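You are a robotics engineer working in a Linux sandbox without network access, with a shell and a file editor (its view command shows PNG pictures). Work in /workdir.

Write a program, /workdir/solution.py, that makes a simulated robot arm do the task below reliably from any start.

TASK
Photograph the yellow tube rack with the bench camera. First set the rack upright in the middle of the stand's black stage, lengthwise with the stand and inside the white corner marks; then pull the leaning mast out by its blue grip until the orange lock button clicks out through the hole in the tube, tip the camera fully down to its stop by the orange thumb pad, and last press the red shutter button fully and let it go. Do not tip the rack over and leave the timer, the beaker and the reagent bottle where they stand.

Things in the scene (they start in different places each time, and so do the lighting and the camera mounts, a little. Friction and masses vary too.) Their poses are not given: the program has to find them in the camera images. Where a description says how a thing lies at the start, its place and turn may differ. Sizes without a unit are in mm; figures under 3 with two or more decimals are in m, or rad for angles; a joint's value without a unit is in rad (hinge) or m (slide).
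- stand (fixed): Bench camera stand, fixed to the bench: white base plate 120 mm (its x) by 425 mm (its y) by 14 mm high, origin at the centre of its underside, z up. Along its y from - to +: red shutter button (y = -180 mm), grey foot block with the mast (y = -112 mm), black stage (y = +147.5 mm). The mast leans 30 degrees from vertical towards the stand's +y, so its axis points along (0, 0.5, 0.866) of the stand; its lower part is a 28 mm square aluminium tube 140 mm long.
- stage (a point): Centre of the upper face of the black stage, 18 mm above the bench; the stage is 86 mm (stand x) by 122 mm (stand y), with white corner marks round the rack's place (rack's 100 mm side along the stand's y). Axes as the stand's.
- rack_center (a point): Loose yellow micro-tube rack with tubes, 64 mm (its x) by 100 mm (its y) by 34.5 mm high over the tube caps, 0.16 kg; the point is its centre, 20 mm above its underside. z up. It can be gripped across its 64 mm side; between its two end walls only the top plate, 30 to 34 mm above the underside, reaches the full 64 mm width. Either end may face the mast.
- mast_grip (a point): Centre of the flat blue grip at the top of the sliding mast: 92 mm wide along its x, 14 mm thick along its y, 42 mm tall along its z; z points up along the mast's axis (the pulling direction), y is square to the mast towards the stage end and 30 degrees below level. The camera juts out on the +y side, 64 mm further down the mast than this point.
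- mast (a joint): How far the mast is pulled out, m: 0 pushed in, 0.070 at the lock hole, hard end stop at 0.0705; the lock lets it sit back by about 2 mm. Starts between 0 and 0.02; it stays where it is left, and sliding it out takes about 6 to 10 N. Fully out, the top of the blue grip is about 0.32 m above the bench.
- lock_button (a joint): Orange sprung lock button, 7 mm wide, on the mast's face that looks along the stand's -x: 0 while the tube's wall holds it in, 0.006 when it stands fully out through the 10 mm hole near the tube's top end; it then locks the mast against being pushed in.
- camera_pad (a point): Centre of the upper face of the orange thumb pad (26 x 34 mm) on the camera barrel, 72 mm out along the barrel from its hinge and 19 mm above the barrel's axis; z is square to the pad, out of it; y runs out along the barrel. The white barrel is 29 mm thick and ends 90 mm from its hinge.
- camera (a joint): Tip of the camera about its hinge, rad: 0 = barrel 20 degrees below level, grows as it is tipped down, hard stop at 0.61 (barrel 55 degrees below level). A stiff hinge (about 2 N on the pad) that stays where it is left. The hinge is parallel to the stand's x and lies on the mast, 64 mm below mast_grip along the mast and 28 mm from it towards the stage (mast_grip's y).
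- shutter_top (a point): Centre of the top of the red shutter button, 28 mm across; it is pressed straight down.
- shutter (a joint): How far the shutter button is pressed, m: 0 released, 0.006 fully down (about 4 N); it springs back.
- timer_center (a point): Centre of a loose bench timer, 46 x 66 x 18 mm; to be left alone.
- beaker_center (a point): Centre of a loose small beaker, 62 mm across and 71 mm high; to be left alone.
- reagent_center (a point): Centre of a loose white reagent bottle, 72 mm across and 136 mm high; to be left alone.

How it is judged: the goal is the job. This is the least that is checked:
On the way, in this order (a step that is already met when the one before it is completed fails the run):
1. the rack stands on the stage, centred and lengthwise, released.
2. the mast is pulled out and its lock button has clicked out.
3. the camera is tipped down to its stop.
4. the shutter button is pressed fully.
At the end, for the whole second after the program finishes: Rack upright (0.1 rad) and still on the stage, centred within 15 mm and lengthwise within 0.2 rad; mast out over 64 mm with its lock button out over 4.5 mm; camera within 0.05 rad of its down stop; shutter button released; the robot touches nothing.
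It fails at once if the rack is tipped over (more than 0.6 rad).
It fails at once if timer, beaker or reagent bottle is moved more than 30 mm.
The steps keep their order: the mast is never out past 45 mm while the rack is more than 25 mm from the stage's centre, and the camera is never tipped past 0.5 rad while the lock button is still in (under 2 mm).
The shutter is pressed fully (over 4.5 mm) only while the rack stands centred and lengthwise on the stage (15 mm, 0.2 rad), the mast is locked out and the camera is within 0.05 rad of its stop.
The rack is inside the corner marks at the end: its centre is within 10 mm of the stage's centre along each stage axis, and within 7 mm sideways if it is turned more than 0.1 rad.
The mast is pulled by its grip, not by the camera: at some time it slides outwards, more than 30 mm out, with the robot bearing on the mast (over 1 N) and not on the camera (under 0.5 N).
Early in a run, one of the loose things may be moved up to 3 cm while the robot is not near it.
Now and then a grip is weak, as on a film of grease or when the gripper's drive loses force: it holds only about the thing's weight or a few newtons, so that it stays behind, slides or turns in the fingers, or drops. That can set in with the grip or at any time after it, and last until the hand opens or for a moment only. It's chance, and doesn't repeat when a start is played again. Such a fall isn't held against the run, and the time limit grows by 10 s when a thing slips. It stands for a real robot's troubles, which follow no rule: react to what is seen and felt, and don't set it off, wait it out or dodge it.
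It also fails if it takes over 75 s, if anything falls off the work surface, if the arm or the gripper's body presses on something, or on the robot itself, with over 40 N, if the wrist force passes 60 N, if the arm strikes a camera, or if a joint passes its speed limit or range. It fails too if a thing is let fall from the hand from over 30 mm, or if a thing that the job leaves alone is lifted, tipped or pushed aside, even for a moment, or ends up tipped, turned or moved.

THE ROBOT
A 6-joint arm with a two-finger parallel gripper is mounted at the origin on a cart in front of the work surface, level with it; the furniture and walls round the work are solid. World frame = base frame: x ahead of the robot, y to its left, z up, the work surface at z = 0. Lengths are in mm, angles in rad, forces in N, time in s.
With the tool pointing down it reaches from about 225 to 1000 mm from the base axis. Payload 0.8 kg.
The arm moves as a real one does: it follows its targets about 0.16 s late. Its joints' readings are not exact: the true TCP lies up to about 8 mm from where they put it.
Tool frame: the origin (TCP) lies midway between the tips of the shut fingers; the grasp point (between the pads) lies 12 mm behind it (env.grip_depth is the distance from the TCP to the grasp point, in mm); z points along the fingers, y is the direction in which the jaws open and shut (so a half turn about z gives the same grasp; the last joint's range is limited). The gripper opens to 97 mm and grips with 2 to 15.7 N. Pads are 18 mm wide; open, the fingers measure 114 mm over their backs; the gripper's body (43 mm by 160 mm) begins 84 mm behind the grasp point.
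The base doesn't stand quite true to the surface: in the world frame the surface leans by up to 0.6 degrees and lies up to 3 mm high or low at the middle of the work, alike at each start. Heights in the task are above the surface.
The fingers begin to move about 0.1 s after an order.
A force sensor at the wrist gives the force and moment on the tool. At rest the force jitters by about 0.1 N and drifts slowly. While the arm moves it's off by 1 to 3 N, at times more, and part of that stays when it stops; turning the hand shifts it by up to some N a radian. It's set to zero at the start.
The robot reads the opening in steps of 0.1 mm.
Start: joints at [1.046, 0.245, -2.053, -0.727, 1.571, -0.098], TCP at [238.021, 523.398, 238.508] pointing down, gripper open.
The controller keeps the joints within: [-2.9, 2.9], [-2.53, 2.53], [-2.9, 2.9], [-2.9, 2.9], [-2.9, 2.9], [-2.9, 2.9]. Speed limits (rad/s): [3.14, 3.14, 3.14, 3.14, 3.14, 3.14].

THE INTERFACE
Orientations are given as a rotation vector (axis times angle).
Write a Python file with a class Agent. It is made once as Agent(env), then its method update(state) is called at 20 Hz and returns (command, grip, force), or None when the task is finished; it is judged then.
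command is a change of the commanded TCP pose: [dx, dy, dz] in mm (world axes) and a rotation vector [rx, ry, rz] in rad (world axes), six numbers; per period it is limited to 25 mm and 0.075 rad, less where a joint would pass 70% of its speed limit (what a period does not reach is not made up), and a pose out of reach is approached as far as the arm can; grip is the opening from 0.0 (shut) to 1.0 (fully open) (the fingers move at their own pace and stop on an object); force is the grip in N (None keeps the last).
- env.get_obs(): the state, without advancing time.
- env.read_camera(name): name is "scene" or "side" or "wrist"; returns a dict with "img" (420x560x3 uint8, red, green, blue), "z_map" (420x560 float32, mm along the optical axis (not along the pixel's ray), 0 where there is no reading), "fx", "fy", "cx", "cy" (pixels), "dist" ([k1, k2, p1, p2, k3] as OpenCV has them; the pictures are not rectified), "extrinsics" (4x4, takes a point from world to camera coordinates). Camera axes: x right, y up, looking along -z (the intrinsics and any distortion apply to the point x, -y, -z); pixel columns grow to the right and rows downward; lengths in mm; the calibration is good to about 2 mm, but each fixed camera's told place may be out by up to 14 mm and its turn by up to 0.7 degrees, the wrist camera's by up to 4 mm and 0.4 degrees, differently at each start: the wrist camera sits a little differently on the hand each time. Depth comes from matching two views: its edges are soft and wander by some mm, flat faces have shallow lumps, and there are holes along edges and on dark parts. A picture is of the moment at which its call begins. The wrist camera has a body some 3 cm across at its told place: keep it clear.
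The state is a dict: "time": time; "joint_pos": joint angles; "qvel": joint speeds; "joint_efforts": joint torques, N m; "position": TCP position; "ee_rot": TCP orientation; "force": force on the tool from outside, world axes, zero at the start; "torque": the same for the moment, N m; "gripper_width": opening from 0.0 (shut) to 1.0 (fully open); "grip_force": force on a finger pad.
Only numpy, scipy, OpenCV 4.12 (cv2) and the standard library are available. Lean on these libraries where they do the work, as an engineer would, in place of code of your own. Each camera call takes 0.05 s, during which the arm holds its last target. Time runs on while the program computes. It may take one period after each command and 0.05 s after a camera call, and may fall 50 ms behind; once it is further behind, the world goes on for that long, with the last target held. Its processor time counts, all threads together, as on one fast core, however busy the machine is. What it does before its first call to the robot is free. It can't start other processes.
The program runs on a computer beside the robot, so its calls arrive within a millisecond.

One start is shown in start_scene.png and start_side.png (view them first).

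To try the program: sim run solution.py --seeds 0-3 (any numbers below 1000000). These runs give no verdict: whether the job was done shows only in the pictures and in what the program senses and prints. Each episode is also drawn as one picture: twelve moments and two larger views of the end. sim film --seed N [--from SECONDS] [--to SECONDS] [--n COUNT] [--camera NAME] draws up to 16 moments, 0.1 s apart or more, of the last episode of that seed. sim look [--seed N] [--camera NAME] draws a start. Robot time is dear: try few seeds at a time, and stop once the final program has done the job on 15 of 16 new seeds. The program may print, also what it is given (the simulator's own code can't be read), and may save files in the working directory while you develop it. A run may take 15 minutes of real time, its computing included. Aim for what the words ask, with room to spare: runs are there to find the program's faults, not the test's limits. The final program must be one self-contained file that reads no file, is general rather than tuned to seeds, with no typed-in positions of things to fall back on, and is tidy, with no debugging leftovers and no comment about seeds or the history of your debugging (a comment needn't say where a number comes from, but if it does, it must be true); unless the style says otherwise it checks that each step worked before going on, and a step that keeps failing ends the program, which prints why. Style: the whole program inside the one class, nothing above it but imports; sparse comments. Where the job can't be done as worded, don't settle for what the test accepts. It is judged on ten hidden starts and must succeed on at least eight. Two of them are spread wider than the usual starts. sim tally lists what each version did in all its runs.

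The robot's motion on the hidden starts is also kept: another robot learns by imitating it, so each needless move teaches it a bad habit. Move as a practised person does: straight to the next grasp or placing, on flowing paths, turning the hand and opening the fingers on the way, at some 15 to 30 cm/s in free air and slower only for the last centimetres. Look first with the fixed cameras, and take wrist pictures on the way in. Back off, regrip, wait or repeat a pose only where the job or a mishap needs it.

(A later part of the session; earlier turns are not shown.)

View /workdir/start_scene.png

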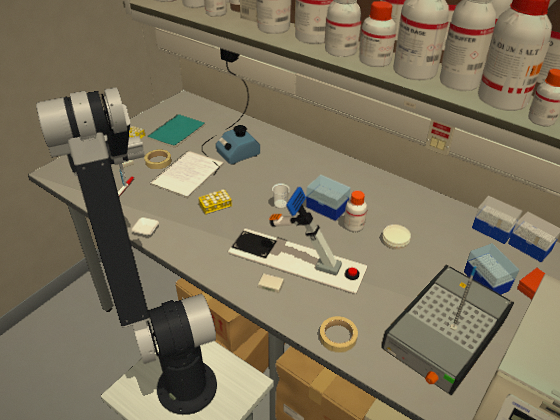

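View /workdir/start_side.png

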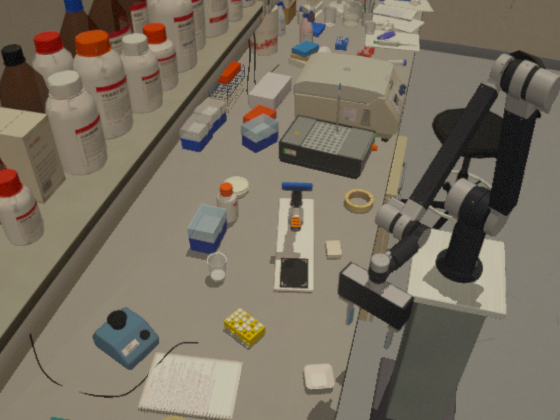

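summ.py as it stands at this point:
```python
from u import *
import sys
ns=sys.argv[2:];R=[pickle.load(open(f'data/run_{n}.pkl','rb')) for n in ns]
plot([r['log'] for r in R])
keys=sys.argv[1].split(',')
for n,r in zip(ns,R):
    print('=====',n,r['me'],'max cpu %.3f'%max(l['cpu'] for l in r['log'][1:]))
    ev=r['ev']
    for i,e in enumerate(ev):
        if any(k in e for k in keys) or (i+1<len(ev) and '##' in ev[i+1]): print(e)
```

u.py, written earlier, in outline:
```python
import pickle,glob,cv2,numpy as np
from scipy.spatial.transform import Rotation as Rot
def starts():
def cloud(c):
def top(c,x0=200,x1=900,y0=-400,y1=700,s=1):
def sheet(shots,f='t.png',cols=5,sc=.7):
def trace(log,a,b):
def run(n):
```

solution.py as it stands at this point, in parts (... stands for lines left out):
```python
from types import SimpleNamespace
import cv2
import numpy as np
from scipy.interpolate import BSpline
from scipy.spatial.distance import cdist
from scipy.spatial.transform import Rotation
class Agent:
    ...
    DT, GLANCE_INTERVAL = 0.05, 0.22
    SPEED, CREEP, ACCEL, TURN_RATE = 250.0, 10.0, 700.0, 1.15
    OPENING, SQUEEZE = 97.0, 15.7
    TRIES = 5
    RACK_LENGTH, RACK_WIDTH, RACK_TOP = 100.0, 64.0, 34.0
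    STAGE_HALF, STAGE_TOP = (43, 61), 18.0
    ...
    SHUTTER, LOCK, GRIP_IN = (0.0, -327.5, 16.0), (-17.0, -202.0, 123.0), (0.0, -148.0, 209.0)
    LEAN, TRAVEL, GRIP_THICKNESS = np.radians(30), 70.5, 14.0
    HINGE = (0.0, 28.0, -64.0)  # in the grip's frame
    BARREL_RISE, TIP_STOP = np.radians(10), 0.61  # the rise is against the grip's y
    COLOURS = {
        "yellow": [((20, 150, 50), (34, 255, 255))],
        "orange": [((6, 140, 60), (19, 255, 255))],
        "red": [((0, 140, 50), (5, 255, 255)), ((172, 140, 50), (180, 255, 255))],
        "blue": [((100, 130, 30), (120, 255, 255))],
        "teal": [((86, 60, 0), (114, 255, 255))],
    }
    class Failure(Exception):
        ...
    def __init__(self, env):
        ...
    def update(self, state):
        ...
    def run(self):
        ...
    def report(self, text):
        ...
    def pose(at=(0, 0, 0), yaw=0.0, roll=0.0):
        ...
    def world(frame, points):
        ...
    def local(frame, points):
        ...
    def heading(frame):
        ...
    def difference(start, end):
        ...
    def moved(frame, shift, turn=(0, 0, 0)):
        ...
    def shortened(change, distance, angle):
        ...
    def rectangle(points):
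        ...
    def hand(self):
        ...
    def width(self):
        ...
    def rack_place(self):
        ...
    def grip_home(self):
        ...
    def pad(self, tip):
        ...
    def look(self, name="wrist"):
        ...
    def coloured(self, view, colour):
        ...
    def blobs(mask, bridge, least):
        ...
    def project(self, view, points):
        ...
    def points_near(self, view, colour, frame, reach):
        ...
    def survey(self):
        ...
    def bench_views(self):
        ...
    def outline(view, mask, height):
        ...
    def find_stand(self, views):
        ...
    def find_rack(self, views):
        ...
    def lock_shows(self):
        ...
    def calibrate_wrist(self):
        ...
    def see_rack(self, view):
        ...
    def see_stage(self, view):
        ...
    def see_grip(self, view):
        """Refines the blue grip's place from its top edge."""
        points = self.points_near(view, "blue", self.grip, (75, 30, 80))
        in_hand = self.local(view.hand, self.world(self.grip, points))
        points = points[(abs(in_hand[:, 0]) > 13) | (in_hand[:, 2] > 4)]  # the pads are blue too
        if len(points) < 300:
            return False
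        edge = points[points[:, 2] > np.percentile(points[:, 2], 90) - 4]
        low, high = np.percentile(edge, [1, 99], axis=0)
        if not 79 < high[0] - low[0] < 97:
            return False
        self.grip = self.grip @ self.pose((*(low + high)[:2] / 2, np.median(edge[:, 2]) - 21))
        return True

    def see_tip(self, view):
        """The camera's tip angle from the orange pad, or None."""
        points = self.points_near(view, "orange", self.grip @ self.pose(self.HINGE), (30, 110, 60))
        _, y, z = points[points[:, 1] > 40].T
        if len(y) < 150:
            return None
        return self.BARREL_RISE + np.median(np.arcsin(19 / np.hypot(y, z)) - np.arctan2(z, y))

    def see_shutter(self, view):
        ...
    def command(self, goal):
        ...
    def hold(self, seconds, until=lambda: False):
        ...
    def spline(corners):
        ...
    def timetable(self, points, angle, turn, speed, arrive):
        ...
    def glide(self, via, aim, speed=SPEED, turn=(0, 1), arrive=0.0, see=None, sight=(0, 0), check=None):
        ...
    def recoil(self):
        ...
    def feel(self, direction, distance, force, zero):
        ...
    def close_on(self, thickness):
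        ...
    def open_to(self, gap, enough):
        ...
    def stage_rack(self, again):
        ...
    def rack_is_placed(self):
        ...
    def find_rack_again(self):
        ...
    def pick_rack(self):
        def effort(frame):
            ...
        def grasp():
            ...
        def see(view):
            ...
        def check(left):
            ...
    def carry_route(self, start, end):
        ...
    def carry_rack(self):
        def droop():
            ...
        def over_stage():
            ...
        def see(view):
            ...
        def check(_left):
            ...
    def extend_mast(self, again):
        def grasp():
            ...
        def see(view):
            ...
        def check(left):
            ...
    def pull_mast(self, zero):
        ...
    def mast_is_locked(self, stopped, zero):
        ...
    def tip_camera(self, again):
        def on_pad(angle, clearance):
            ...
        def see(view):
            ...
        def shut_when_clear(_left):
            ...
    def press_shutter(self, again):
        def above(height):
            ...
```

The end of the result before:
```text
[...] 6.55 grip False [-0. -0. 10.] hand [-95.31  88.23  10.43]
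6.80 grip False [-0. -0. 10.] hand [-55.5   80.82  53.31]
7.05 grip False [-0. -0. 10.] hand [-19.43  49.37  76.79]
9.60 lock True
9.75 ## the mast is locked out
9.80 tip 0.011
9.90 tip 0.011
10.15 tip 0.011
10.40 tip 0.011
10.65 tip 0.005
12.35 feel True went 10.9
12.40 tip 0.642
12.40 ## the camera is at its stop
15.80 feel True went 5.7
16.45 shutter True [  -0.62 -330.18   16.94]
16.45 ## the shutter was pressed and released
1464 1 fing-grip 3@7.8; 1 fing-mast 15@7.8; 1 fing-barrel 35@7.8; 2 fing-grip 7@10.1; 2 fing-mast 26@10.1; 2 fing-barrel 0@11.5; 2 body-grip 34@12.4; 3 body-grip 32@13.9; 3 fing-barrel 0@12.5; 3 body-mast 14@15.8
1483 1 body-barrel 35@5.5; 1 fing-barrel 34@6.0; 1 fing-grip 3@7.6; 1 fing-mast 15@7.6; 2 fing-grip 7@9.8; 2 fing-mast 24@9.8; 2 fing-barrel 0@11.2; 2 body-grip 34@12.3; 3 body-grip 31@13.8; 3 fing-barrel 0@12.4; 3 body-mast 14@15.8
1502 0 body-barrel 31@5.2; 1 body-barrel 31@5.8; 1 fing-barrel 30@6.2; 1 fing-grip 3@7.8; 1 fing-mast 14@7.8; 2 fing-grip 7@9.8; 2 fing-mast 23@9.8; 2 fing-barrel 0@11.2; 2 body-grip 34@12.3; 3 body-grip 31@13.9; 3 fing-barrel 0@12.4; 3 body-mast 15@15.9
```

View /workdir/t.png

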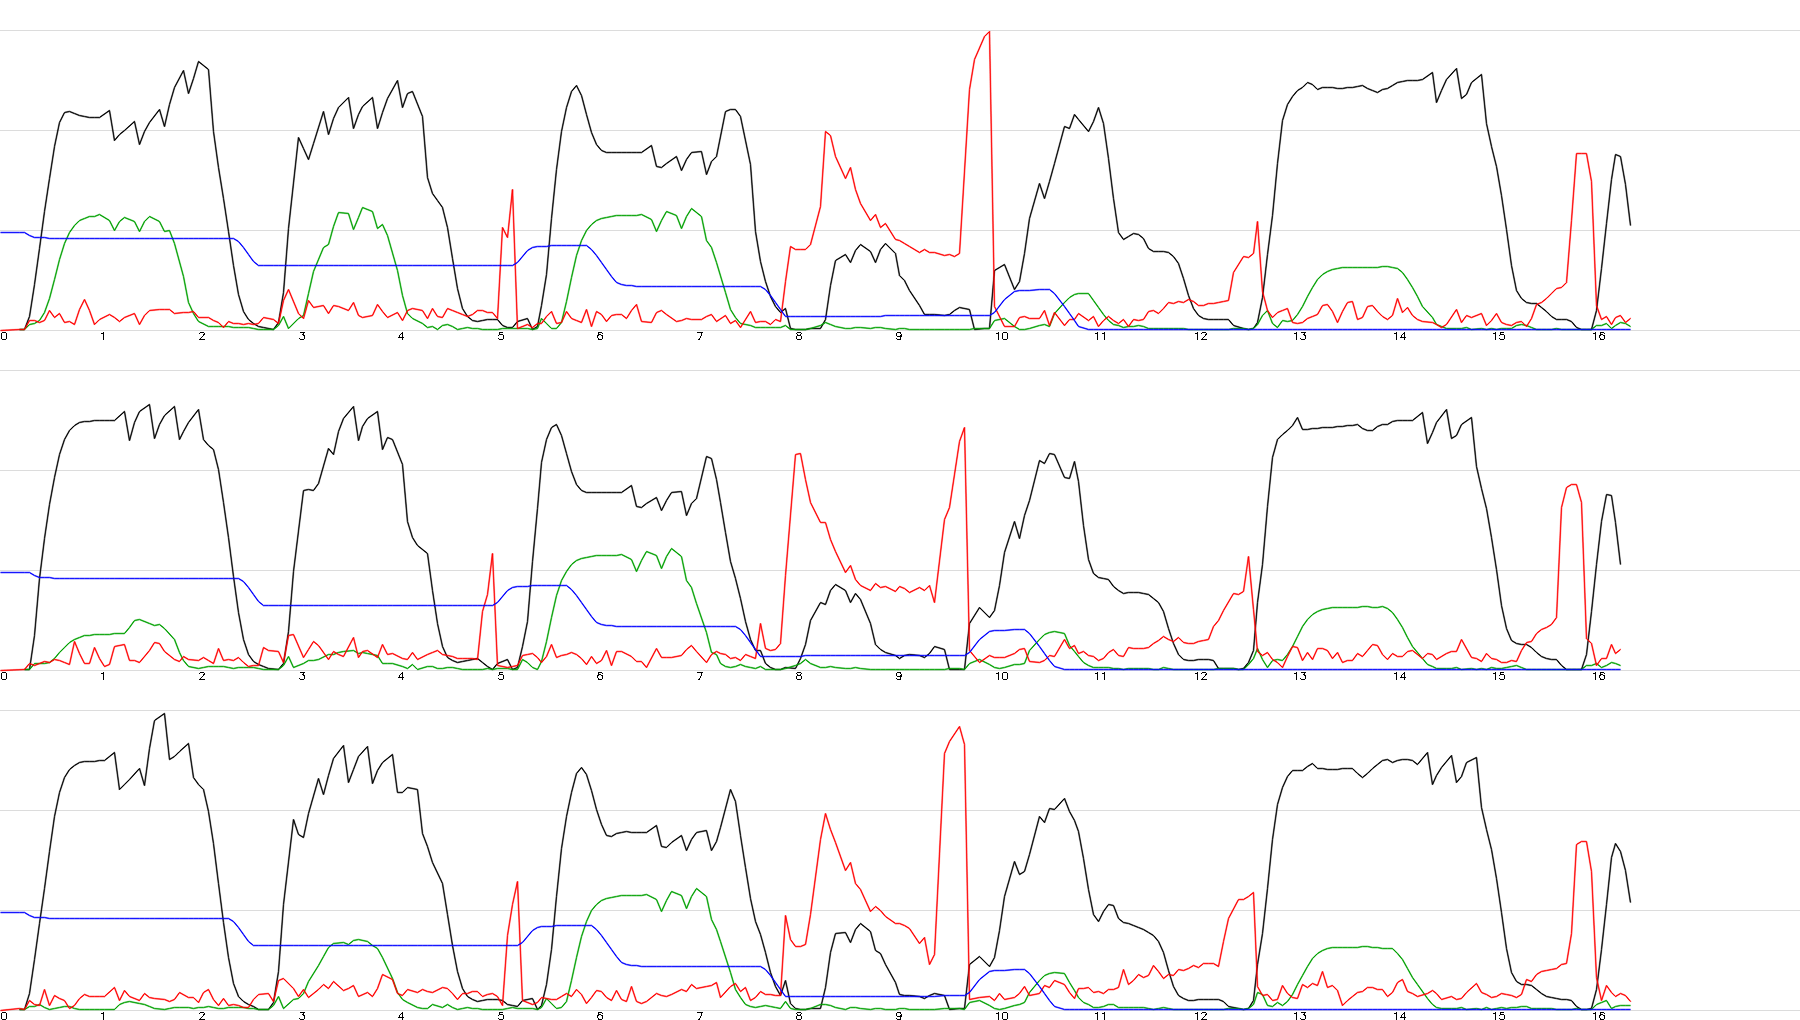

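```bash
cd /workdir; rm data/run_*; python3 - <<'E'
s=open('solution.py').read()
a=s.index("        if not 79 < high[0] - low[0] < 97:");b=s.index("    def see_tip")
s=s[:a]+'''        (length, thickness, _), (x, y, _) = high - low, (low + high) / 2
        if not (45 < length < 97 and 7 < thickness < 20):
            return False
        whole = length > 80
        self.grip = self.grip @ self.pose((x if whole else 0, y, np.median(edge[:, 2]) - 21))
        return True

'''+s[b:]
open('solution.py','w').write(s)
E
cat > m_base.py <<'E'
M={}
def meddle(s,st,out):
    c,g,f=out; w=st['gripper_width']*97; t=st['time']
    if g==0 and 62<w<66 and st['grip_force']>5 and 'rack' not in M:
        p=s.local(s.stage,st['position'])
        if TRIG(p): M['rack']=t; s.note('## MEDDLE rack',p)
    if 'rack' in M and t-M['rack']<DUR: g=66.5/97
    if MAST is not None and g==0 and 12<w<16 and 'mast' not in M and hasattr(s,'grip') and s.local(s.grip_home(),st['position'])[2]+11>MAST and st['grip_force']>5: M['mast']=1; s.note('## MEDDLE mast')
    if M.get('mast')==1:
        if g>0: M['mast']=2
        else: f=2.0
    return c,g,f
E
(cat m_base.py; echo "TRIG=lambda p:True
DUR=.5
MAST=-10") > mA.py
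(cat m_base.py; echo "TRIG=lambda p:np.hypot(*p[:2])<115
DUR=.3
MAST=45") > mB.py
(cat m_base.py; echo "TRIG=lambda p:np.hypot(*p[:2])<170
DUR=.04
MAST=None
Base.lock_shows=lambda s:s.look('scene') and False") > mC.py
for p in "mA 4" "mB 5" "mC 7"; do set -- $p; python3 mkdev.py $1.py; sim run dev.py --seeds $2; done | tee out.txt; N=$(grep -o 'run_[0-9]*' out.txt | cut -c5-); python3 summ.py 'rack,grip,feel,lock,##' $N; python3 clear.py $N
```

View /workdir/t.png

```text
seed 4: ran (22.51 s, 0.11 s of it while the program computed)
  peaks (forces smoothed over 0.04 s; joint_speed as a share of its limit): {'wrist_N': 20.77, 'joint_speed': 0.4}
  printed:
      3.2 s  the rack slipped out of the fingers
      8.2 s  the rack is on the stage
     11.6 s  the pull ended short of the stop
     14.7 s  the mast is locked out
     17.1 s  the camera is at its stop
     21.1 s  the shutter was pressed and released
    /workdir/data/run_1567
seed 4 drawn, picture: /workdir/pics/film_20_4.png
1 run
seed 5: ran (22.7 s, 0.15 s of it while the program computed)
  peaks (forces smoothed over 0.04 s; joint_speed as a share of its limit): {'wrist_N': 27.19, 'joint_speed': 0.54}
  printed:
      4.1 s  the rack slipped out of the fingers
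      8.3 s  the rack is on the stage
     12.1 s  the pull ended short of the stop
     14.7 s  the mast is locked out
     17.2 s  the camera is at its stop
     21.2 s  the shutter was pressed and released
    /workdir/data/run_1587
seed 5 drawn, picture: /workdir/pics/film_21_5.png
1 run
seed 7: ran (26.84 s, 0.19 s of it while the program computed)
  peaks (forces smoothed over 0.04 s; joint_speed as a share of its limit): {'wrist_N': 30.52, 'joint_speed': 0.5}
  printed:
      3.5 s  the rack slipped out of the fingers
      8.0 s  the rack is on the stage
     14.8 s  the lock button did not click out
     18.8 s  the mast is locked out
     21.4 s  the camera is at its stop
     25.4 s  the shutter was pressed and released
    /workdir/data/run_1607
seed 7 drawn, picture: /workdir/pics/film_22_7.png
1 run
===== 1567 [ 0.94 -0.41  3.4 ] max cpu 0.029
1.05 rack True [214.08 142.48 -10.6 ] yaw -0.187 [-0.02 -0.01  1.  ] hand [  4.4  185.52 161.55]
1.30 rack True [213.17 142.05 -10.44] yaw -0.185 [-0.01 -0.02  1.  ] hand [  2.14 124.88 142.47]
1.55 rack True [213.09 156.01 -16.56] yaw -0.183 [-0.01 -0.01  1.  ] hand [ -0.14  64.64 117.08]
1.80 rack True [208.2  152.69 -16.87] yaw -0.190 [-0.01 -0.01  1.  ] hand [-0.16 21.11 73.83]
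2.50 ## MEDDLE rack [-152.55  208.64   -2.25]
2.60 rack True [208.76 152.59 -18.17] yaw -0.185 [-0.01 -0.01  1.  ] hand [  0.07  -0.09 -18.08]
2.85 rack True [208.84 152.55 -18.18] yaw -0.190 [-0.01 -0.01  1.  ] hand [  1.97   0.31 -11.33]
3.10 rack True [208.17 151.57 -18.07] yaw -0.185 [-0.01 -0.01  1.  ] hand [ 11.62 -18.03  29.07]
3.25 ## the rack slipped out of the fingers
4.30 rack True [204.07 133.12 -17.04] yaw -0.188 [-0.01 -0.01  1.  ] hand [ 80.05 -50.88  93.86]
4.40 rack True [203.86 133.04 -17.  ] yaw -0.185 [-0.01 -0.01  1.  ] hand [ 78.62 -52.32 101.97]
4.65 rack True [205.08 133.05 -16.92] yaw -0.183 [-0.01 -0.01  1.  ] hand [ 71.03 -50.68 104.09]
4.90 rack True [205.22 133.26 -16.79] yaw -0.182 [-0.01 -0.01  1.  ] hand [ 34.19 -28.73  81.74]
5.80 rack True [205.51 132.44 -17.25] yaw -0.185 [-0.01 -0.01  1.  ] hand [  0.52  -0.04 -17.71]
6.05 rack True [204.31 134.   -11.11] yaw -0.182 [-0. -0.  1.] hand [  0.56  -0.14 -17.67]
6.30 rack True [191.31 121.61  25.89] yaw -0.155 [-0.01 -0.01  1.  ] hand [  0.72  -0.1  -17.69]
6.55 rack True [142.86  91.06  32.05] yaw -0.099 [-0.01 -0.01  1.  ] hand [  0.37  -0.09 -17.69]
6.80 rack True [90.47 56.96 32.32] yaw -0.035 [-0.01 -0.01  1.  ] hand [  0.44  -0.14 -17.68]
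7.05 rack True [39.   24.25 32.21] yaw 0.002 [-0.01 -0.01  1.  ] hand [  0.55  -0.1  -17.68]
7.30 rack True [ 6.34  3.24 23.05] yaw 0.001 [-0.01 -0.01  1.  ] hand [  0.36  -0.1  -17.66]
7.95 feel True went 11.9
8.15 rack True [ 1.77 -0.8  -0.34] yaw 0.001 [-0.01 -0.01  1.  ] hand [  0.35  -0.07 -18.22]
8.15 ## the rack is on the stage
9.40 grip False [ 0.  0. 10.] hand [-96.22  86.97  10.54]
9.65 grip True [ 0.    2.01 14.34] hand [-54.27  78.24  49.66]
9.90 grip True [ 0.    1.76 14.45] hand [-18.5   48.28  74.36]
10.15 grip True [-1.75  0.71 14.58] hand [-8.01 10.83 63.38]
10.75 ## MEDDLE mast
11.05 grip True [-0.07  0.4  14.09] hand [  0.74   0.14 -10.7 ]
11.30 grip True [-1.77  0.5  13.89] hand [ 2.17  0.06 -4.75]
11.60 lock False
11.60 ## the pull ended short of the stop
12.00 grip True [-1.71  0.51 13.83] hand [-0.52  0.53 39.62]
12.10 grip True [-1.69  0.45 13.9 ] hand [-0.45  0.6  39.53]
12.35 grip True [-1.62  0.56 13.92] hand [-3.65  0.37 37.9 ]
13.20 grip True [-0.04  0.29 13.53] hand [  1.09   0.26 -11.04]
13.45 grip True [-0.17  0.38 18.4 ] hand [  1.08   0.13 -11.02]
13.70 grip True [-0.28  0.18 36.79] hand [  1.01   0.23 -11.06]
13.95 grip True [-0.17  0.11 55.43] hand [  1.16   0.18 -11.05]
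14.20 grip True [-0.42 -0.08 66.38] hand [  0.93   0.3  -11.07]
14.45 grip True [-0.49 -0.09 70.61] hand [  0.88   0.28 -11.02]
14.55 lock True
14.70 ## the mast is locked out
14.75 grip True [-1.1  -0.06 71.04] hand [ 0.09  0.57 -9.02]
14.85 grip True [-1.96 -0.12 71.06] hand [-2.16  0.89 -4.07]
15.10 grip True [-1.91  0.06 71.03] hand [-1.02  1.28 12.19]
15.35 grip True [-1.87  0.35 71.05] hand [-0.48 14.4  46.26]
15.60 grip True [-1.87  1.92 70.57] hand [-0.37 59.16 50.02]
17.05 feel True went 11.7
17.10 tip 0.624
17.10 ## the camera is at its stop
20.40 feel True went 5.6
21.10 shutter True [  -2.48 -329.09   15.37]
21.10 ## the shutter was pressed and released
===== 1587 [3.25 0.52 1.8 ] max cpu 0.030
1.25 rack True [145.39 101.13 -10.79] yaw -0.632 [-0.02 -0.01  1.  ] hand [-30.82 177.73 159.93]
1.50 rack True [150.   105.31 -17.26] yaw -0.629 [-0.01 -0.01  1.  ] hand [-13.89 119.93 141.96]
1.75 rack True [145.91 102.41 -17.32] yaw -0.631 [-0.01 -0.01  1.  ] hand [ -2.91  65.71 116.08]
2.00 rack True [145.86 103.07 -17.58] yaw -0.633 [-0.02 -0.01  1.  ] hand [ 1.56 22.17 72.71]
2.80 rack True [147.05 103.05 -18.54] yaw -0.633 [-0.01 -0.01  1.  ] hand [ -0.16  -0.08 -17.48]
3.05 rack True [144.01 105.61 -11.26] yaw -0.629 [-0.   -0.01  1.  ] hand [ -0.16  -0.06 -17.47]
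3.30 rack True [133.34  94.36  21.48] yaw -0.534 [-0.01 -0.01  1.  ] hand [ -0.21  -0.06 -17.47]
3.55 rack True [92.96 65.61 27.93] yaw -0.291 [-0.   -0.01  1.  ] hand [ -0.35   0.   -17.47]
3.55 stage [598.87 117.42  24.53]
3.55 ## MEDDLE rack [-65.57  94.3   44.28]
3.80 rack True [49.25 32.73 -3.85] yaw -0.051 [-0.04  0.08  1.  ] hand [ 2.62 -2.9  19.95]
3.80 stage [598.87 117.42  24.11]
4.10 ## the rack slipped out of the fingers
5.25 rack True [71.28 36.2  -5.84] yaw -0.189 [0.01 0.23 0.97] hand [ 71.26 -38.36  84.9 ]
5.35 rack True [71.43 35.96 -5.82] yaw -0.180 [0.01 0.23 0.97] hand [ 71.44 -37.96  90.43]
5.60 rack True [71.49 36.09 -5.81] yaw -0.190 [0.01 0.23 0.97] hand [ 64.27 -37.52  90.87]
5.85 rack True [72.41 36.57 -5.88] yaw -0.181 [0.01 0.23 0.97] hand [ 30.81 -26.28  68.78]
6.65 rack True [71.85 33.78 -6.31] yaw -0.182 [0.01 0.23 0.97] hand [  0.84  -0.06 -16.98]
6.90 rack True [70.16 37.84 -1.46] yaw -0.180 [0.02 0.23 0.97] hand [  0.9   -0.11 -16.92]
7.15 rack True [57.79 35.47 24.72] yaw -0.102 [0.01 0.15 0.99] hand [  1.04  -0.04 -16.95]
7.40 rack True [16.13 22.36 27.5 ] yaw -0.014 [0.01 0.03 1.  ] hand [  0.8   -0.04 -16.94]
8.15 feel True went 15.3
8.35 rack True [ 0.87 -0.46 -0.35] yaw 0.001 [-0.01 -0.01  1.  ] hand [  0.97  -0.24 -17.26]
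8.35 ## the rack is on the stage
9.60 grip False [-0. -0. 10.] hand [-95.79  87.66  10.95]
9.85 grip True [-0.    1.77 11.72] hand [-54.57  79.09  52.35]
10.10 grip True [ 0.    1.45 12.01] hand [-18.76  48.64  75.64]
10.35 grip True [-0.4   0.61 11.83] hand [-6.98  9.72 64.63]
11.25 grip True [ 1.48 -0.02 11.23] hand [  0.54   0.27 -10.36]
11.50 grip True [ 1.32  0.01 17.27] hand [  0.59   0.21 -10.31]
11.75 grip True [ 1.22 -0.2  36.25] hand [  0.63   0.33 -10.3 ]
11.85 ## MEDDLE mast
12.00 grip True [-0.61 -0.18 47.7 ] hand [ 0.06  0.21 -2.97]
12.10 lock False
12.10 ## the pull ended short of the stop
12.40 grip True [-0.61 -0.13 50.09] hand [-3.33  1.51 13.46]
13.45 grip True [ 1.37 -0.25 49.88] hand [  1.65   0.27 -11.86]
13.70 grip True [ 1.13 -0.21 55.2 ] hand [  1.55   0.22 -11.81]
13.95 grip True [ 1.1  -0.33 64.42] hand [  1.57   0.31 -11.85]
14.20 grip True [ 1.09 -0.4  67.96] hand [  1.57   0.36 -11.83]
14.45 grip True [ 0.94 -0.42 71.25] hand [  1.63   0.36 -11.71]
14.55 lock True
14.70 ## the mast is locked out
14.75 grip True [-0.06 -0.45 71.17] hand [ 0.51  0.58 -9.09]
14.85 grip True [-0.55 -0.33 71.18] hand [-1.56  0.28 -3.1 ]
15.10 grip True [-0.64 -0.23 71.17] hand [-0.99  1.23 13.78]
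15.35 grip True [-0.63  0.34 71.34] hand [-0.46 15.76 45.74]
15.60 grip True [-0.75  1.74 71.01] hand [-0.57 60.26 49.45]
17.15 feel True went 12.2
17.20 tip 0.63
17.20 ## the camera is at its stop
20.55 feel True went 5.2
21.25 shutter True [   0.88 -330.06   16.07]
21.25 ## the shutter was pressed and released
===== 1607 [ 0.21 -1.52 -0.83] max cpu 0.026
0.95 rack True [146.17 158.72  -9.16] yaw -1.078 [-0.02 -0.01  1.  ] hand [ 53.57 156.44 163.17]
1.20 rack True [146.3  158.2   -9.19] yaw -1.088 [-0.01 -0.01  1.  ] hand [ 54.83  92.99 143.07]
1.45 rack True [145.56 157.43  -9.39] yaw -1.075 [-0.01 -0.01  1.  ] hand [ 36.39  40.83 115.62]
1.70 rack True [149.16 163.69 -17.84] yaw -1.066 [-0.01 -0.01  1.  ] hand [12.55 11.07 68.47]
2.50 rack True [146.71 161.49 -18.5 ] yaw -1.065 [-0.01 -0.01  1.  ] hand [ -0.06  -0.05 -17.77]
2.75 rack True [144.9  162.1  -12.05] yaw -1.065 [ 0. -0.  1.] hand [  0.1    0.06 -17.74]
3.00 rack True [133.69 147.53  22.95] yaw -0.953 [-0.01 -0.01  1.  ] hand [ -0.07   0.04 -17.75]
3.00 stage [636.99 258.01  25.81]
3.15 ## MEDDLE rack [-125.62  113.43   45.5 ]
3.25 rack True [108.15 119.71  29.55] yaw -0.697 [-0.   -0.01  1.  ] hand [  0.17   0.06 -17.76]
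3.50 rack True [ 82.53  81.6  -16.73] yaw -0.506 [ 0.02 -0.03  1.  ] hand [ 3.02  8.08 31.97]
3.50 stage [637.72 255.89  26.09]
3.50 ## the rack slipped out of the fingers
4.65 rack True [ 90.21  91.1  -18.32] yaw -0.526 [-0.01 -0.01  1.  ] hand [ 19.56 -26.55  94.  ]
4.75 rack True [ 90.3   90.82 -18.23] yaw -0.526 [-0.01 -0.01  1.  ] hand [ 19.64 -26.36 100.99]
5.00 rack True [ 89.44  91.23 -18.22] yaw -0.530 [-0.01 -0.    1.  ] hand [ 14.03 -27.04 101.9 ]
5.25 rack True [ 89.95  91.47 -18.47] yaw -0.541 [-0.01 -0.01  1.  ] hand [ -1.68 -14.03  62.35]
6.00 rack True [ 90.03  90.73 -18.76] yaw -0.533 [-0.01 -0.01  1.  ] hand [ -1.03   0.01 -17.  ]
6.25 rack True [ 85.85  94.17 -13.45] yaw -0.528 [ 0. -0.  1.] hand [ -1.09  -0.02 -16.96]
6.50 rack True [81.03 90.28 18.42] yaw -0.404 [ 0. -0.  1.] hand [ -1.38  -0.11 -16.97]
6.75 rack True [50.71 58.54 25.52] yaw -0.155 [ 0. -0.  1.] hand [ -1.03  -0.03 -16.97]
7.00 rack True [17.22 19.8  29.75] yaw 0.004 [-0.   -0.01  1.  ] hand [ -0.98   0.02 -16.97]
7.80 feel True went 11.3
8.00 rack True [ 2.1  -0.76 -0.33] yaw 0.011 [-0.01 -0.01  1.  ] hand [ -0.76  -0.05 -17.43]
8.00 ## the rack is on the stage
9.25 grip False [ 0. -0. 10.] hand [-96.22  86.76  10.94]
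9.50 grip True [0.   2.57 5.18] hand [-55.36  78.59  58.93]
9.75 grip True [0.   2.13 5.19] hand [-18.73  48.42  80.32]
10.00 grip True [-0.7   1.17  4.97] hand [-6.85 11.6  64.12]
10.90 grip True [-0.43  0.75  4.24] hand [ -0.85   0.3  -10.17]
11.15 grip True [-0.38  0.75  8.82] hand [ -0.64   0.27 -10.07]
11.40 grip True [-0.17  0.64 25.99] hand [ -0.37   0.26 -10.08]
11.65 grip True [-0.41  0.49 45.84] hand [ -0.51   0.27 -10.08]
11.90 grip True [-0.54  0.33 58.98] hand [ -0.58   0.33 -10.07]
12.15 grip True [-0.46  0.31 63.57] hand [ -0.47   0.3  -10.07]
12.40 grip True [-0.57  0.24 67.45] hand [ -0.57   0.33 -10.07]
12.65 lock False
12.75 lock False
12.85 lock False
14.85 feel False went 2.7
14.85 ## the lock button did not click out
15.15 grip True [-1.35  0.21 68.93] hand [ -3.11   1.54 -10.51]
16.00 grip True [-0.95  0.23 69.13] hand [  0.1    0.31 -13.89]
16.25 grip True [-1.14  0.25 69.96] hand [ -0.05   0.23 -13.87]
16.50 lock False
16.60 lock False
16.70 lock False
18.65 feel True went 2.7
18.80 ## the mast is locked out
18.85 grip True [-0.25  0.2  68.85] hand [ -1.04   0.29 -14.3 ]
18.95 grip True [ 0.25  0.21 68.87] hand [ -0.67  -0.26 -15.15]
19.20 grip True [-1.04  0.27 68.85] hand [  0.28  -0.88 -13.99]
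19.45 grip True [-1.16  0.51 68.9 ] hand [-1.36  4.51 23.22]
19.70 grip True [ 0.05  1.88 69.01] hand [ 0.08 34.71 45.71]
21.35 feel True went 8.2
21.40 tip 0.6
21.40 ## the camera is at its stop
24.70 feel True went 5.8
25.40 shutter True [  -0.48 -328.85   15.38]
25.40 ## the shutter was pressed and released
1567 1 fing-grip 0@10.8; 1 fing-mast 13@11.1; 1 fing-barrel 32@11.1; 2 fing-grip 7@14.8; 2 fing-mast 22@14.8; 2 fing-barrel 0@16.2; 2 body-grip 34@17.1; 3 body-grip 29@18.6; 3 fing-barrel 0@17.1; 3 body-mast 14@20.6
1587 0 body-barrel 35@8.2; 1 body-barrel 34@8.7; 1 fing-grip 3@10.9; 1 fing-mast 15@10.9; 1 fing-barrel 35@10.9; 2 fing-grip 8@14.8; 2 fing-mast 23@14.8; 2 fing-barrel 0@16.1; 2 body-grip 33@17.1; 3 body-grip 31@18.7; 3 fing-barrel 0@17.2; 3 body-mast 15@20.6
1607 1 fing-grip 3@10.6; 1 fing-mast 15@10.6; 1 fing-barrel 35@10.6; 2 fing-grip 8@19.4; 2 fing-mast 7@19.1; 2 fing-barrel 0@20.4; 2 body-grip 34@21.4; 3 body-grip 28@22.9; 3 fing-barrel 0@21.4; 3 body-mast 13@24.8
```

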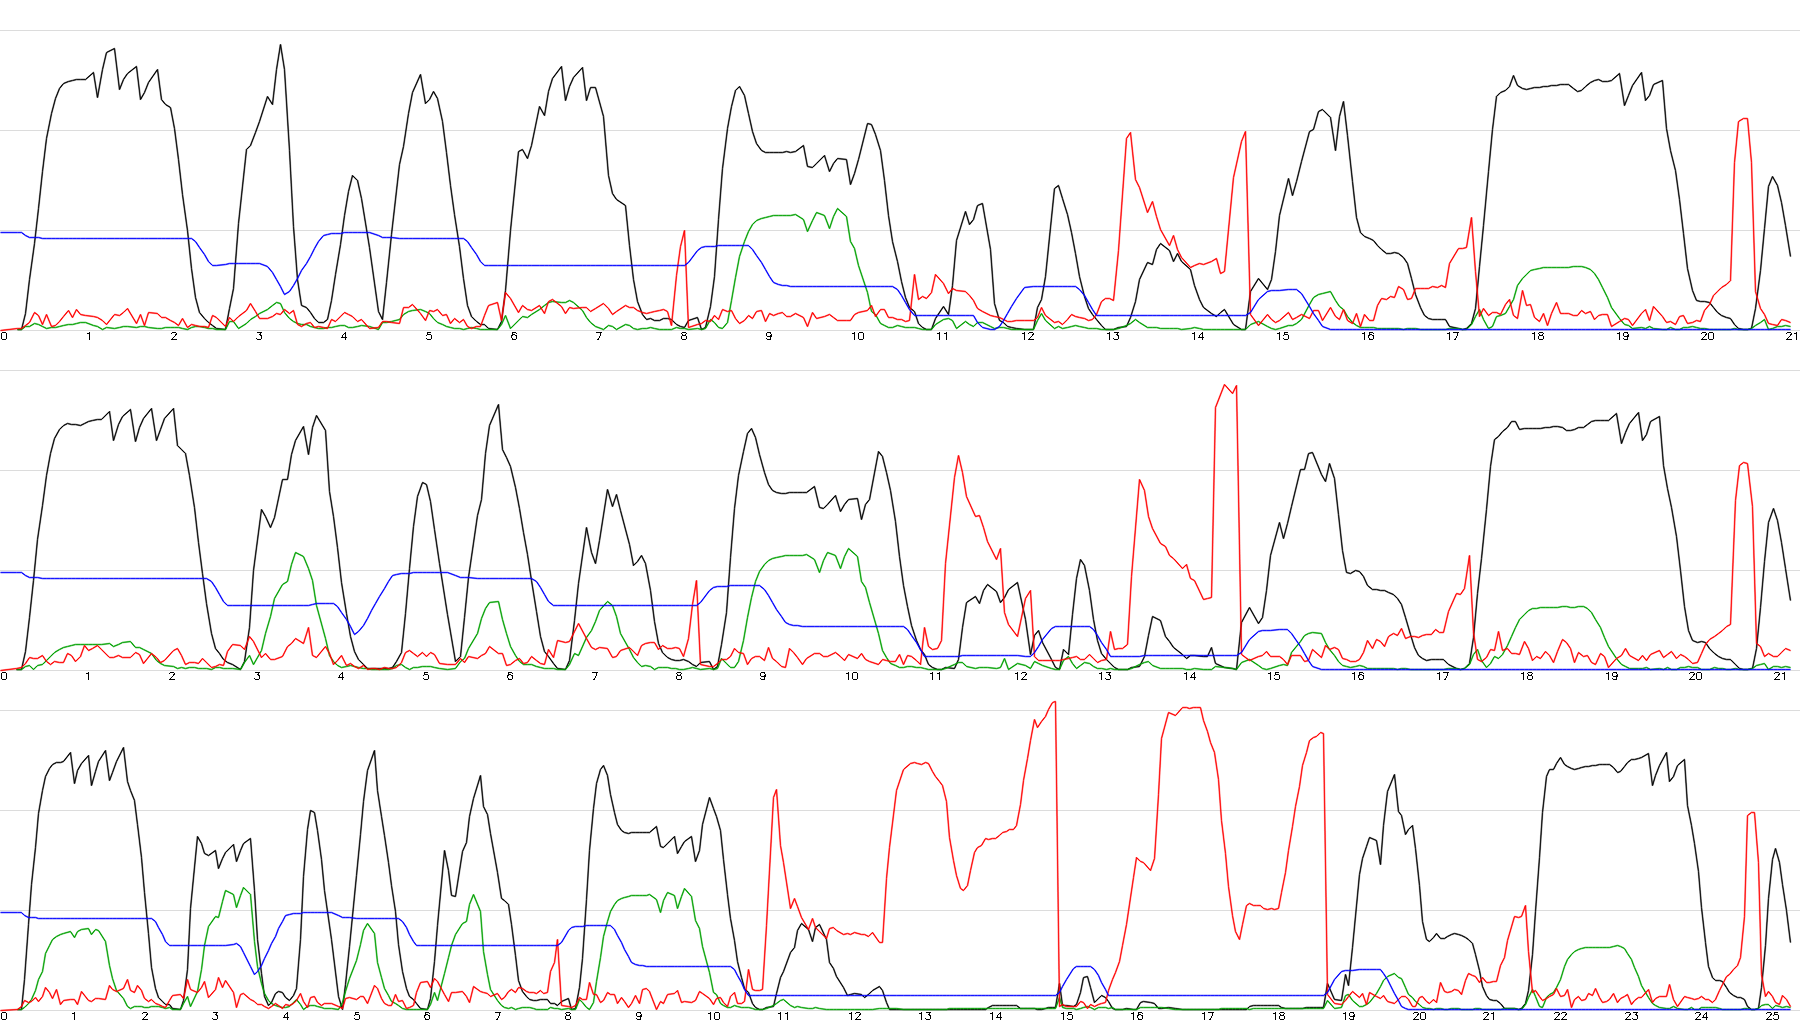

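```bash
cd /workdir; python3 summ.py 'stage' 1567 1587 1607 | grep -v rack; python3 - <<'E'
from u import *
r=run(1567);sheet([s for s in r['shots'] if 0.9<s[1]['time']<7.4],cols=5)
E
```

View /workdir/t.png

```text
===== 1567 [ 0.94 -0.41  3.4 ] max cpu 0.029
1.30 stage [642.65 155.71  24.17]
1.55 stage [640.51 160.23  24.49]
4.30 stage [641.09 158.07  24.42]
4.40 stage [640.89 157.09  24.4 ]
4.65 stage [640.89 157.09  24.4 ]
4.90 stage [641.09 158.07  24.77]
6.80 stage [640.89 157.09  24.9 ]
7.05 stage [640.69 156.11  24.86]
8.15 stage [640.49 155.13  24.69]
10.15 grip True [-1.75  0.71 14.58] hand [-8.01 10.83 63.38]
11.60 lock False
14.55 lock True
17.10 tip 0.624
21.10 shutter True [  -2.48 -329.09   15.37]
===== 1587 [3.25 0.52 1.8 ] max cpu 0.030
1.25 stage [598.77 116.43  24.42]
1.50 stage [597.09 119.62  24.31]
1.75 stage [598.09 119.51  24.35]
2.00 stage [597.98 118.52  24.29]
2.80 stage [599.19 120.4   24.04]
3.05 stage [599.08 119.41  24.12]
3.30 stage [598.98 118.41  24.35]
3.55 stage [598.87 117.42  24.53]
3.80 stage [598.87 117.42  24.11]
5.25 stage [599.76 116.32  24.33]
5.35 stage [599.76 116.32  24.36]
5.60 stage [599.76 116.32  24.39]
5.85 stage [598.87 117.42  24.34]
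6.65 stage [598.98 118.41  24.47]
6.90 stage [598.98 118.41  24.51]
7.15 stage [598.87 117.42  24.72]
7.40 stage [598.77 116.43  24.66]
8.35 stage [598.77 116.43  24.24]
11.75 grip True [ 1.22 -0.2  36.25] hand [  0.63   0.33 -10.3 ]
12.10 lock False
14.55 lock True
17.20 tip 0.63
21.25 shutter True [   0.88 -330.06   16.07]
===== 1607 [ 0.21 -1.52 -0.83] max cpu 0.026
1.45 stage [638.58 254.77  26.17]
1.70 stage [636.99 258.01  25.92]
3.00 stage [636.99 258.01  25.81]
3.25 stage [637.85 256.88  25.86]
3.50 stage [637.72 255.89  26.09]
4.65 stage [637.59 254.9   26.46]
4.75 stage [637.72 255.89  26.48]
5.00 stage [637.72 255.89  26.54]
5.25 stage [637.72 255.89  26.41]
6.00 stage [637.98 257.88  25.88]
6.25 stage [637.85 256.88  25.86]
6.50 stage [637.85 256.88  26.05]
6.75 stage [637.72 255.89  26.25]
7.00 stage [637.59 254.9   26.41]
8.00 stage [637.46 253.91  25.79]
14.85 feel False went 2.7
18.65 feel True went 2.7
21.40 tip 0.6
25.40 shutter True [  -0.48 -328.85   15.38]
```

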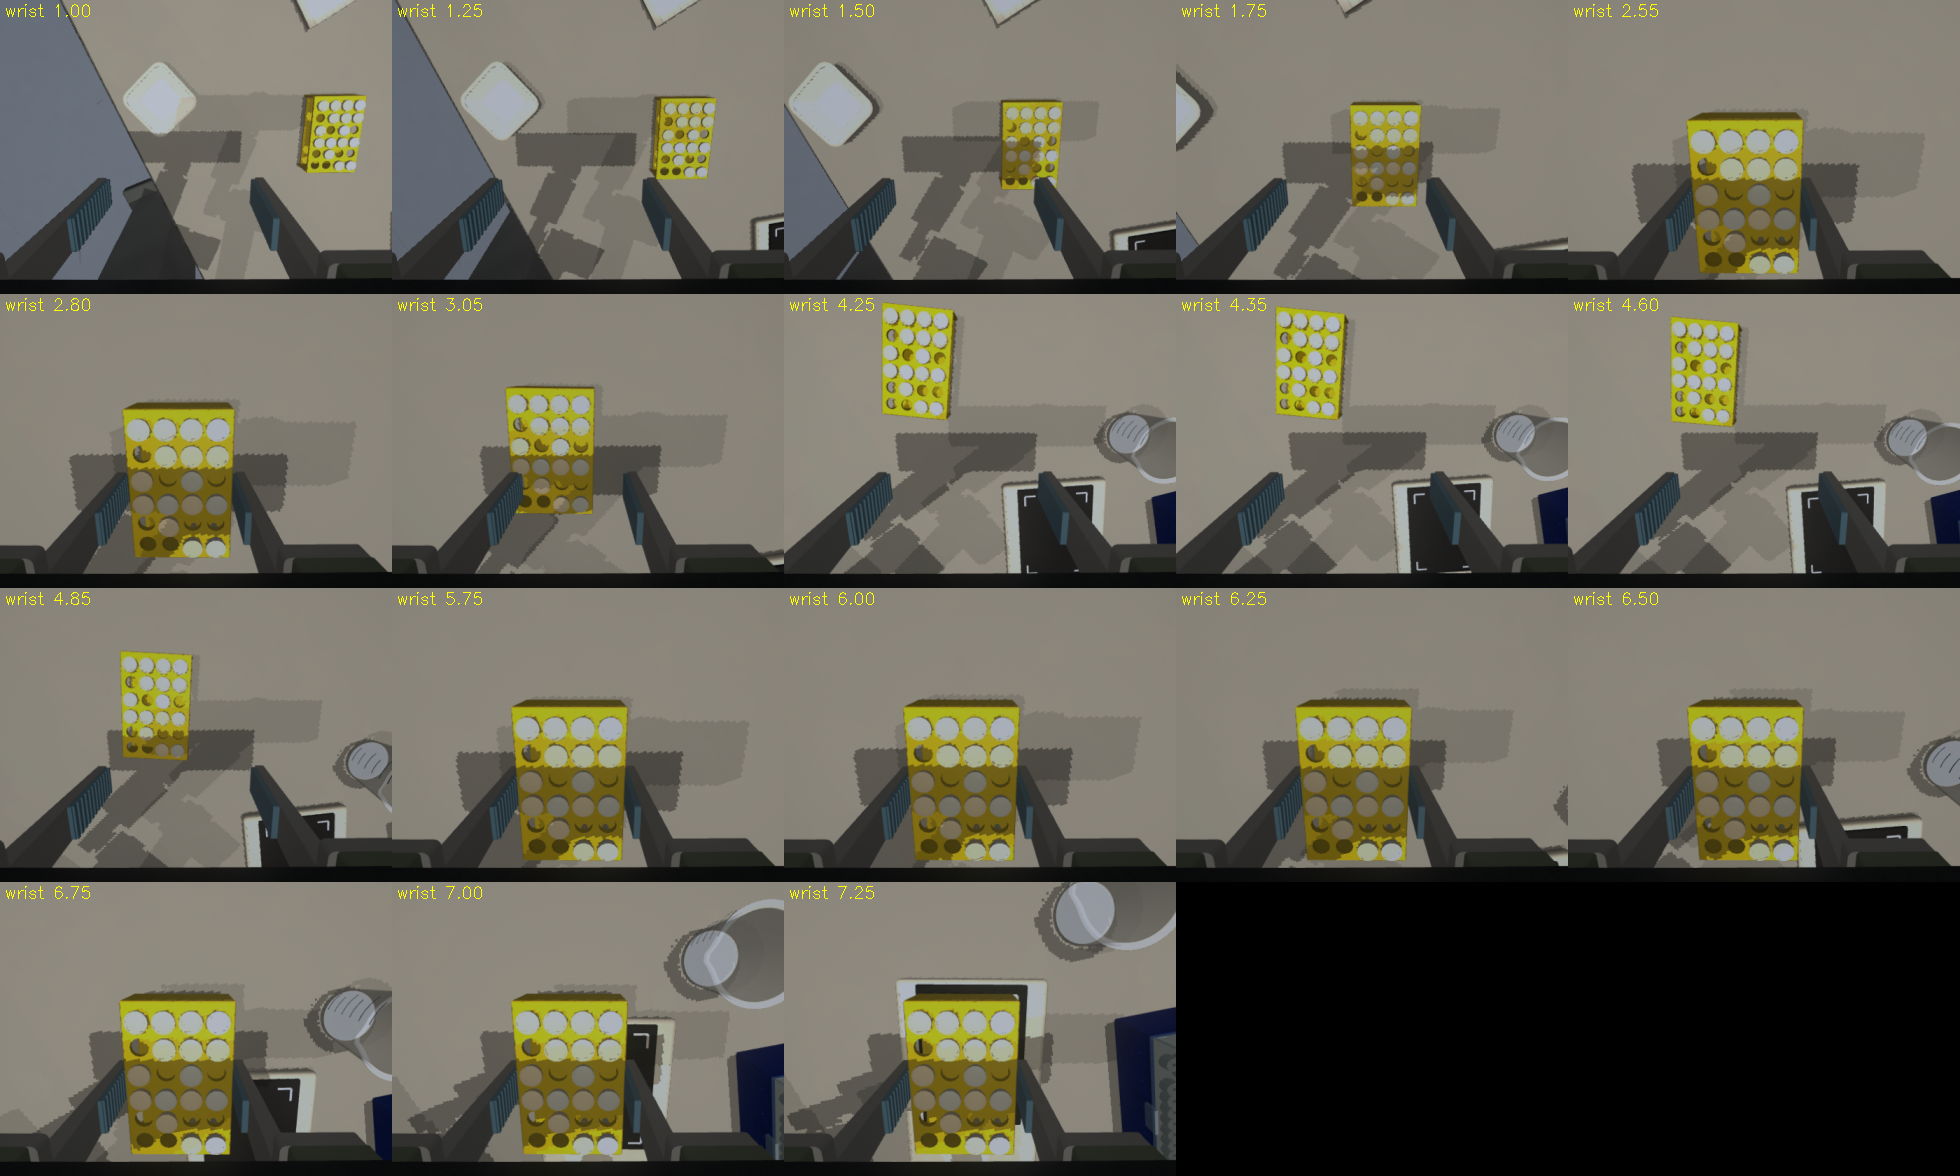

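```bash
cd /workdir; sim film --seed 4 --from 2.9 --to 4.4 --n 16 --camera wrist; sim tally | tail -12; python3 - <<'E'
from u import *
r=run(1567);trace(r['log'],2.9,4.3)
E
```

```text
picture: /workdir/pics/part_0_4.png
version 1, cap.py: 1 runs, on seeds 0; peak wrist force 0 N, highest fall 0 mm, largest shift of a thing to be left alone 0 mm
version 2, cap.py: 11 runs, on seeds 1-11; peak wrist force 0 N, highest fall 0 mm, largest shift of a thing to be left alone 0 mm
version 3, dev.py: 1 runs, on seeds 0; peak wrist force 30 N, highest fall 0 mm, largest shift of a thing to be left alone 0 mm
version 4, dev.py: 3 runs, on seeds 1-3; peak wrist force 29 N, highest fall 0 mm, largest shift of a thing to be left alone 0 mm
version 5, dev.py: 3 runs, on seeds 3,6,8; peak wrist force 30 N, highest fall 0 mm, largest shift of a thing to be left alone 0 mm
version 6, dev.py: 1 runs, on seeds 4; peak wrist force 21 N, highest fall 0 mm, largest shift of a thing to be left alone 0 mm
version 7, dev.py: 1 runs, on seeds 5; peak wrist force 27 N, highest fall 18 mm, largest shift of a thing to be left alone 0 mm
version 8, dev.py: 1 runs, on seeds 7; peak wrist force 30 N, highest fall 28 mm, largest shift of a thing to be left alone 0 mm
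The program as it stands hasn't run.
2.90 [535.11 390.8   47.65] err [-19.28  17.99 -25.23] F [ 1.12 -0.23 -1.52] w 66.5 g 0.0 cpu 1
2.95 [537.72 388.25  56.12] err [-26.4   23.29 -19.22] F [ 2.17 -1.4  -0.39] w 66.5 g 0.0 cpu 1
3.00 [541.51 383.72  64.03] err [-36.79  31.59 -13.09] F [ 1.69 -0.77  0.21] w 66.5 g 0.0 cpu 0
3.05 [545.79 376.85  70.61] err [-45.89  40.51 -11.57] F [ 0.32 -0.43  1.03] w 66.5 g 0.0 cpu 21
3.15 [555.06 356.86  78.3 ] err [-40.76  34.96  -8.52] F [ 0.09  0.16 -1.18] w 63.3 g 0.0 cpu 0
3.20 [559.36 346.67  80.37] err [-42.74  37.87 -11.02] F [0.83 1.08 0.03] w 57.3 g 0.0 cpu 0
3.25 [564.67 335.02  82.82] err [-33.96  28.5   -8.53] F [1.26 0.2  1.03] w 50.4 g 0.0 cpu 0
3.30 [570.91 322.62  86.19] err [-24.49  18.27  -5.14] F [ 0.17  1.45 -0.45] w 43.2 g 0.0 cpu 0
3.35 [576.82 311.59  89.87] err [-15.92   9.09  -1.45] F [ 0.4   1.87 -0.75] w 35.8 g 0.0 cpu 0
3.40 [580.74 303.96  92.55] err [-9.86  2.99  1.23] F [-0.02  1.57 -0.63] w 38.9 g 0.0 cpu 0
3.45 [582.89 299.48  94.02] err [-6.21 -0.42  2.7 ] F [-0.45  1.87 -0.31] w 45.0 g 0.0 cpu 0
3.50 [583.83 297.19  94.55] err [-4.29 -2.01  3.24] F [ 0.17  0.42 -0.21] w 51.8 g 0.0 cpu 0
3.55 [583.7  296.    94.28] err [-3.11 -2.22  2.99] F [-0.03  0.33 -0.15] w 59.2 g 0.0 cpu 1
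3.60 [583.01 295.38  93.67] err [-2.3  -1.74  2.38] F [ 0.56  0.37 -0.02] w 66.5 g 0.0 cpu 0
3.65 [582.35 295.09  93.19] err [-1.83 -1.19  1.91] F [ 0.37 -0.06  0.68] w 73.9 g 0.0 cpu 0
3.70 [581.9  294.9   92.86] err [-1.52 -0.8   0.29] F [ 0.21  0.09 -0.01] w 81.4 g 0.0 cpu 1
3.75 [581.6  294.78  92.65] err [-1.32 -0.55 -2.93] F [ 0.17  0.24 -0.14] w 88.7 g 0.0 cpu 0
3.80 [581.32 294.66  92.45] err [-1.11 -0.31 -7.88] F [0.11 0.15 0.07] w 94.1 g 0.0 cpu 0
3.85 [580.93 294.51  92.73] err [ -0.85   0.02 -14.11] F [ 0.09 -0.05  0.09] w 96.0 g 0.0 cpu 1
3.90 [580.48 294.33  94.11] err [ -0.56   0.37 -20.99] F [-0.09 -0.27  1.01] w 96.7 g 0.0 cpu 0
3.95 [579.81 294.06  96.81] err [ -0.14   0.89 -27.57] F [-0.17 -0.35  0.79] w 96.9 g 0.0 cpu 0
4.00 [578.88 293.68 100.96] err [  0.45   1.62 -31.17] F [-0.84  0.14  1.02] w 96.9 g 0.0 cpu 0
4.05 [577.62 293.23 106.52] err [  1.19   2.63 -31.62] F [ 0.03 -0.34  1.69] w 97.0 g 0.0 cpu 0
4.10 [576.68 292.88 113.4 ] err [  1.78   3.42 -29.01] F [-0.29  0.25  1.5 ] w 97.0 g 0.0 cpu 1
4.15 [576.7  292.9  121.14] err [  1.79   3.46 -23.74] F [-1.28 -0.31  0.26] w 97.0 g 0.0 cpu 1
4.20 [577.18 293.09 128.61] err [  1.51   3.13 -17.03] F [-0.68  0.46  0.15] w 97.0 g 0.0 cpu 0
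4.25 [577.99 293.42 135.1 ] err [ 3.81  0.6  -9.26] F [-0.45 -0.02  0.94] w 97.0 g 0.0 cpu 24
```

View /workdir/pics/part_0_4.png

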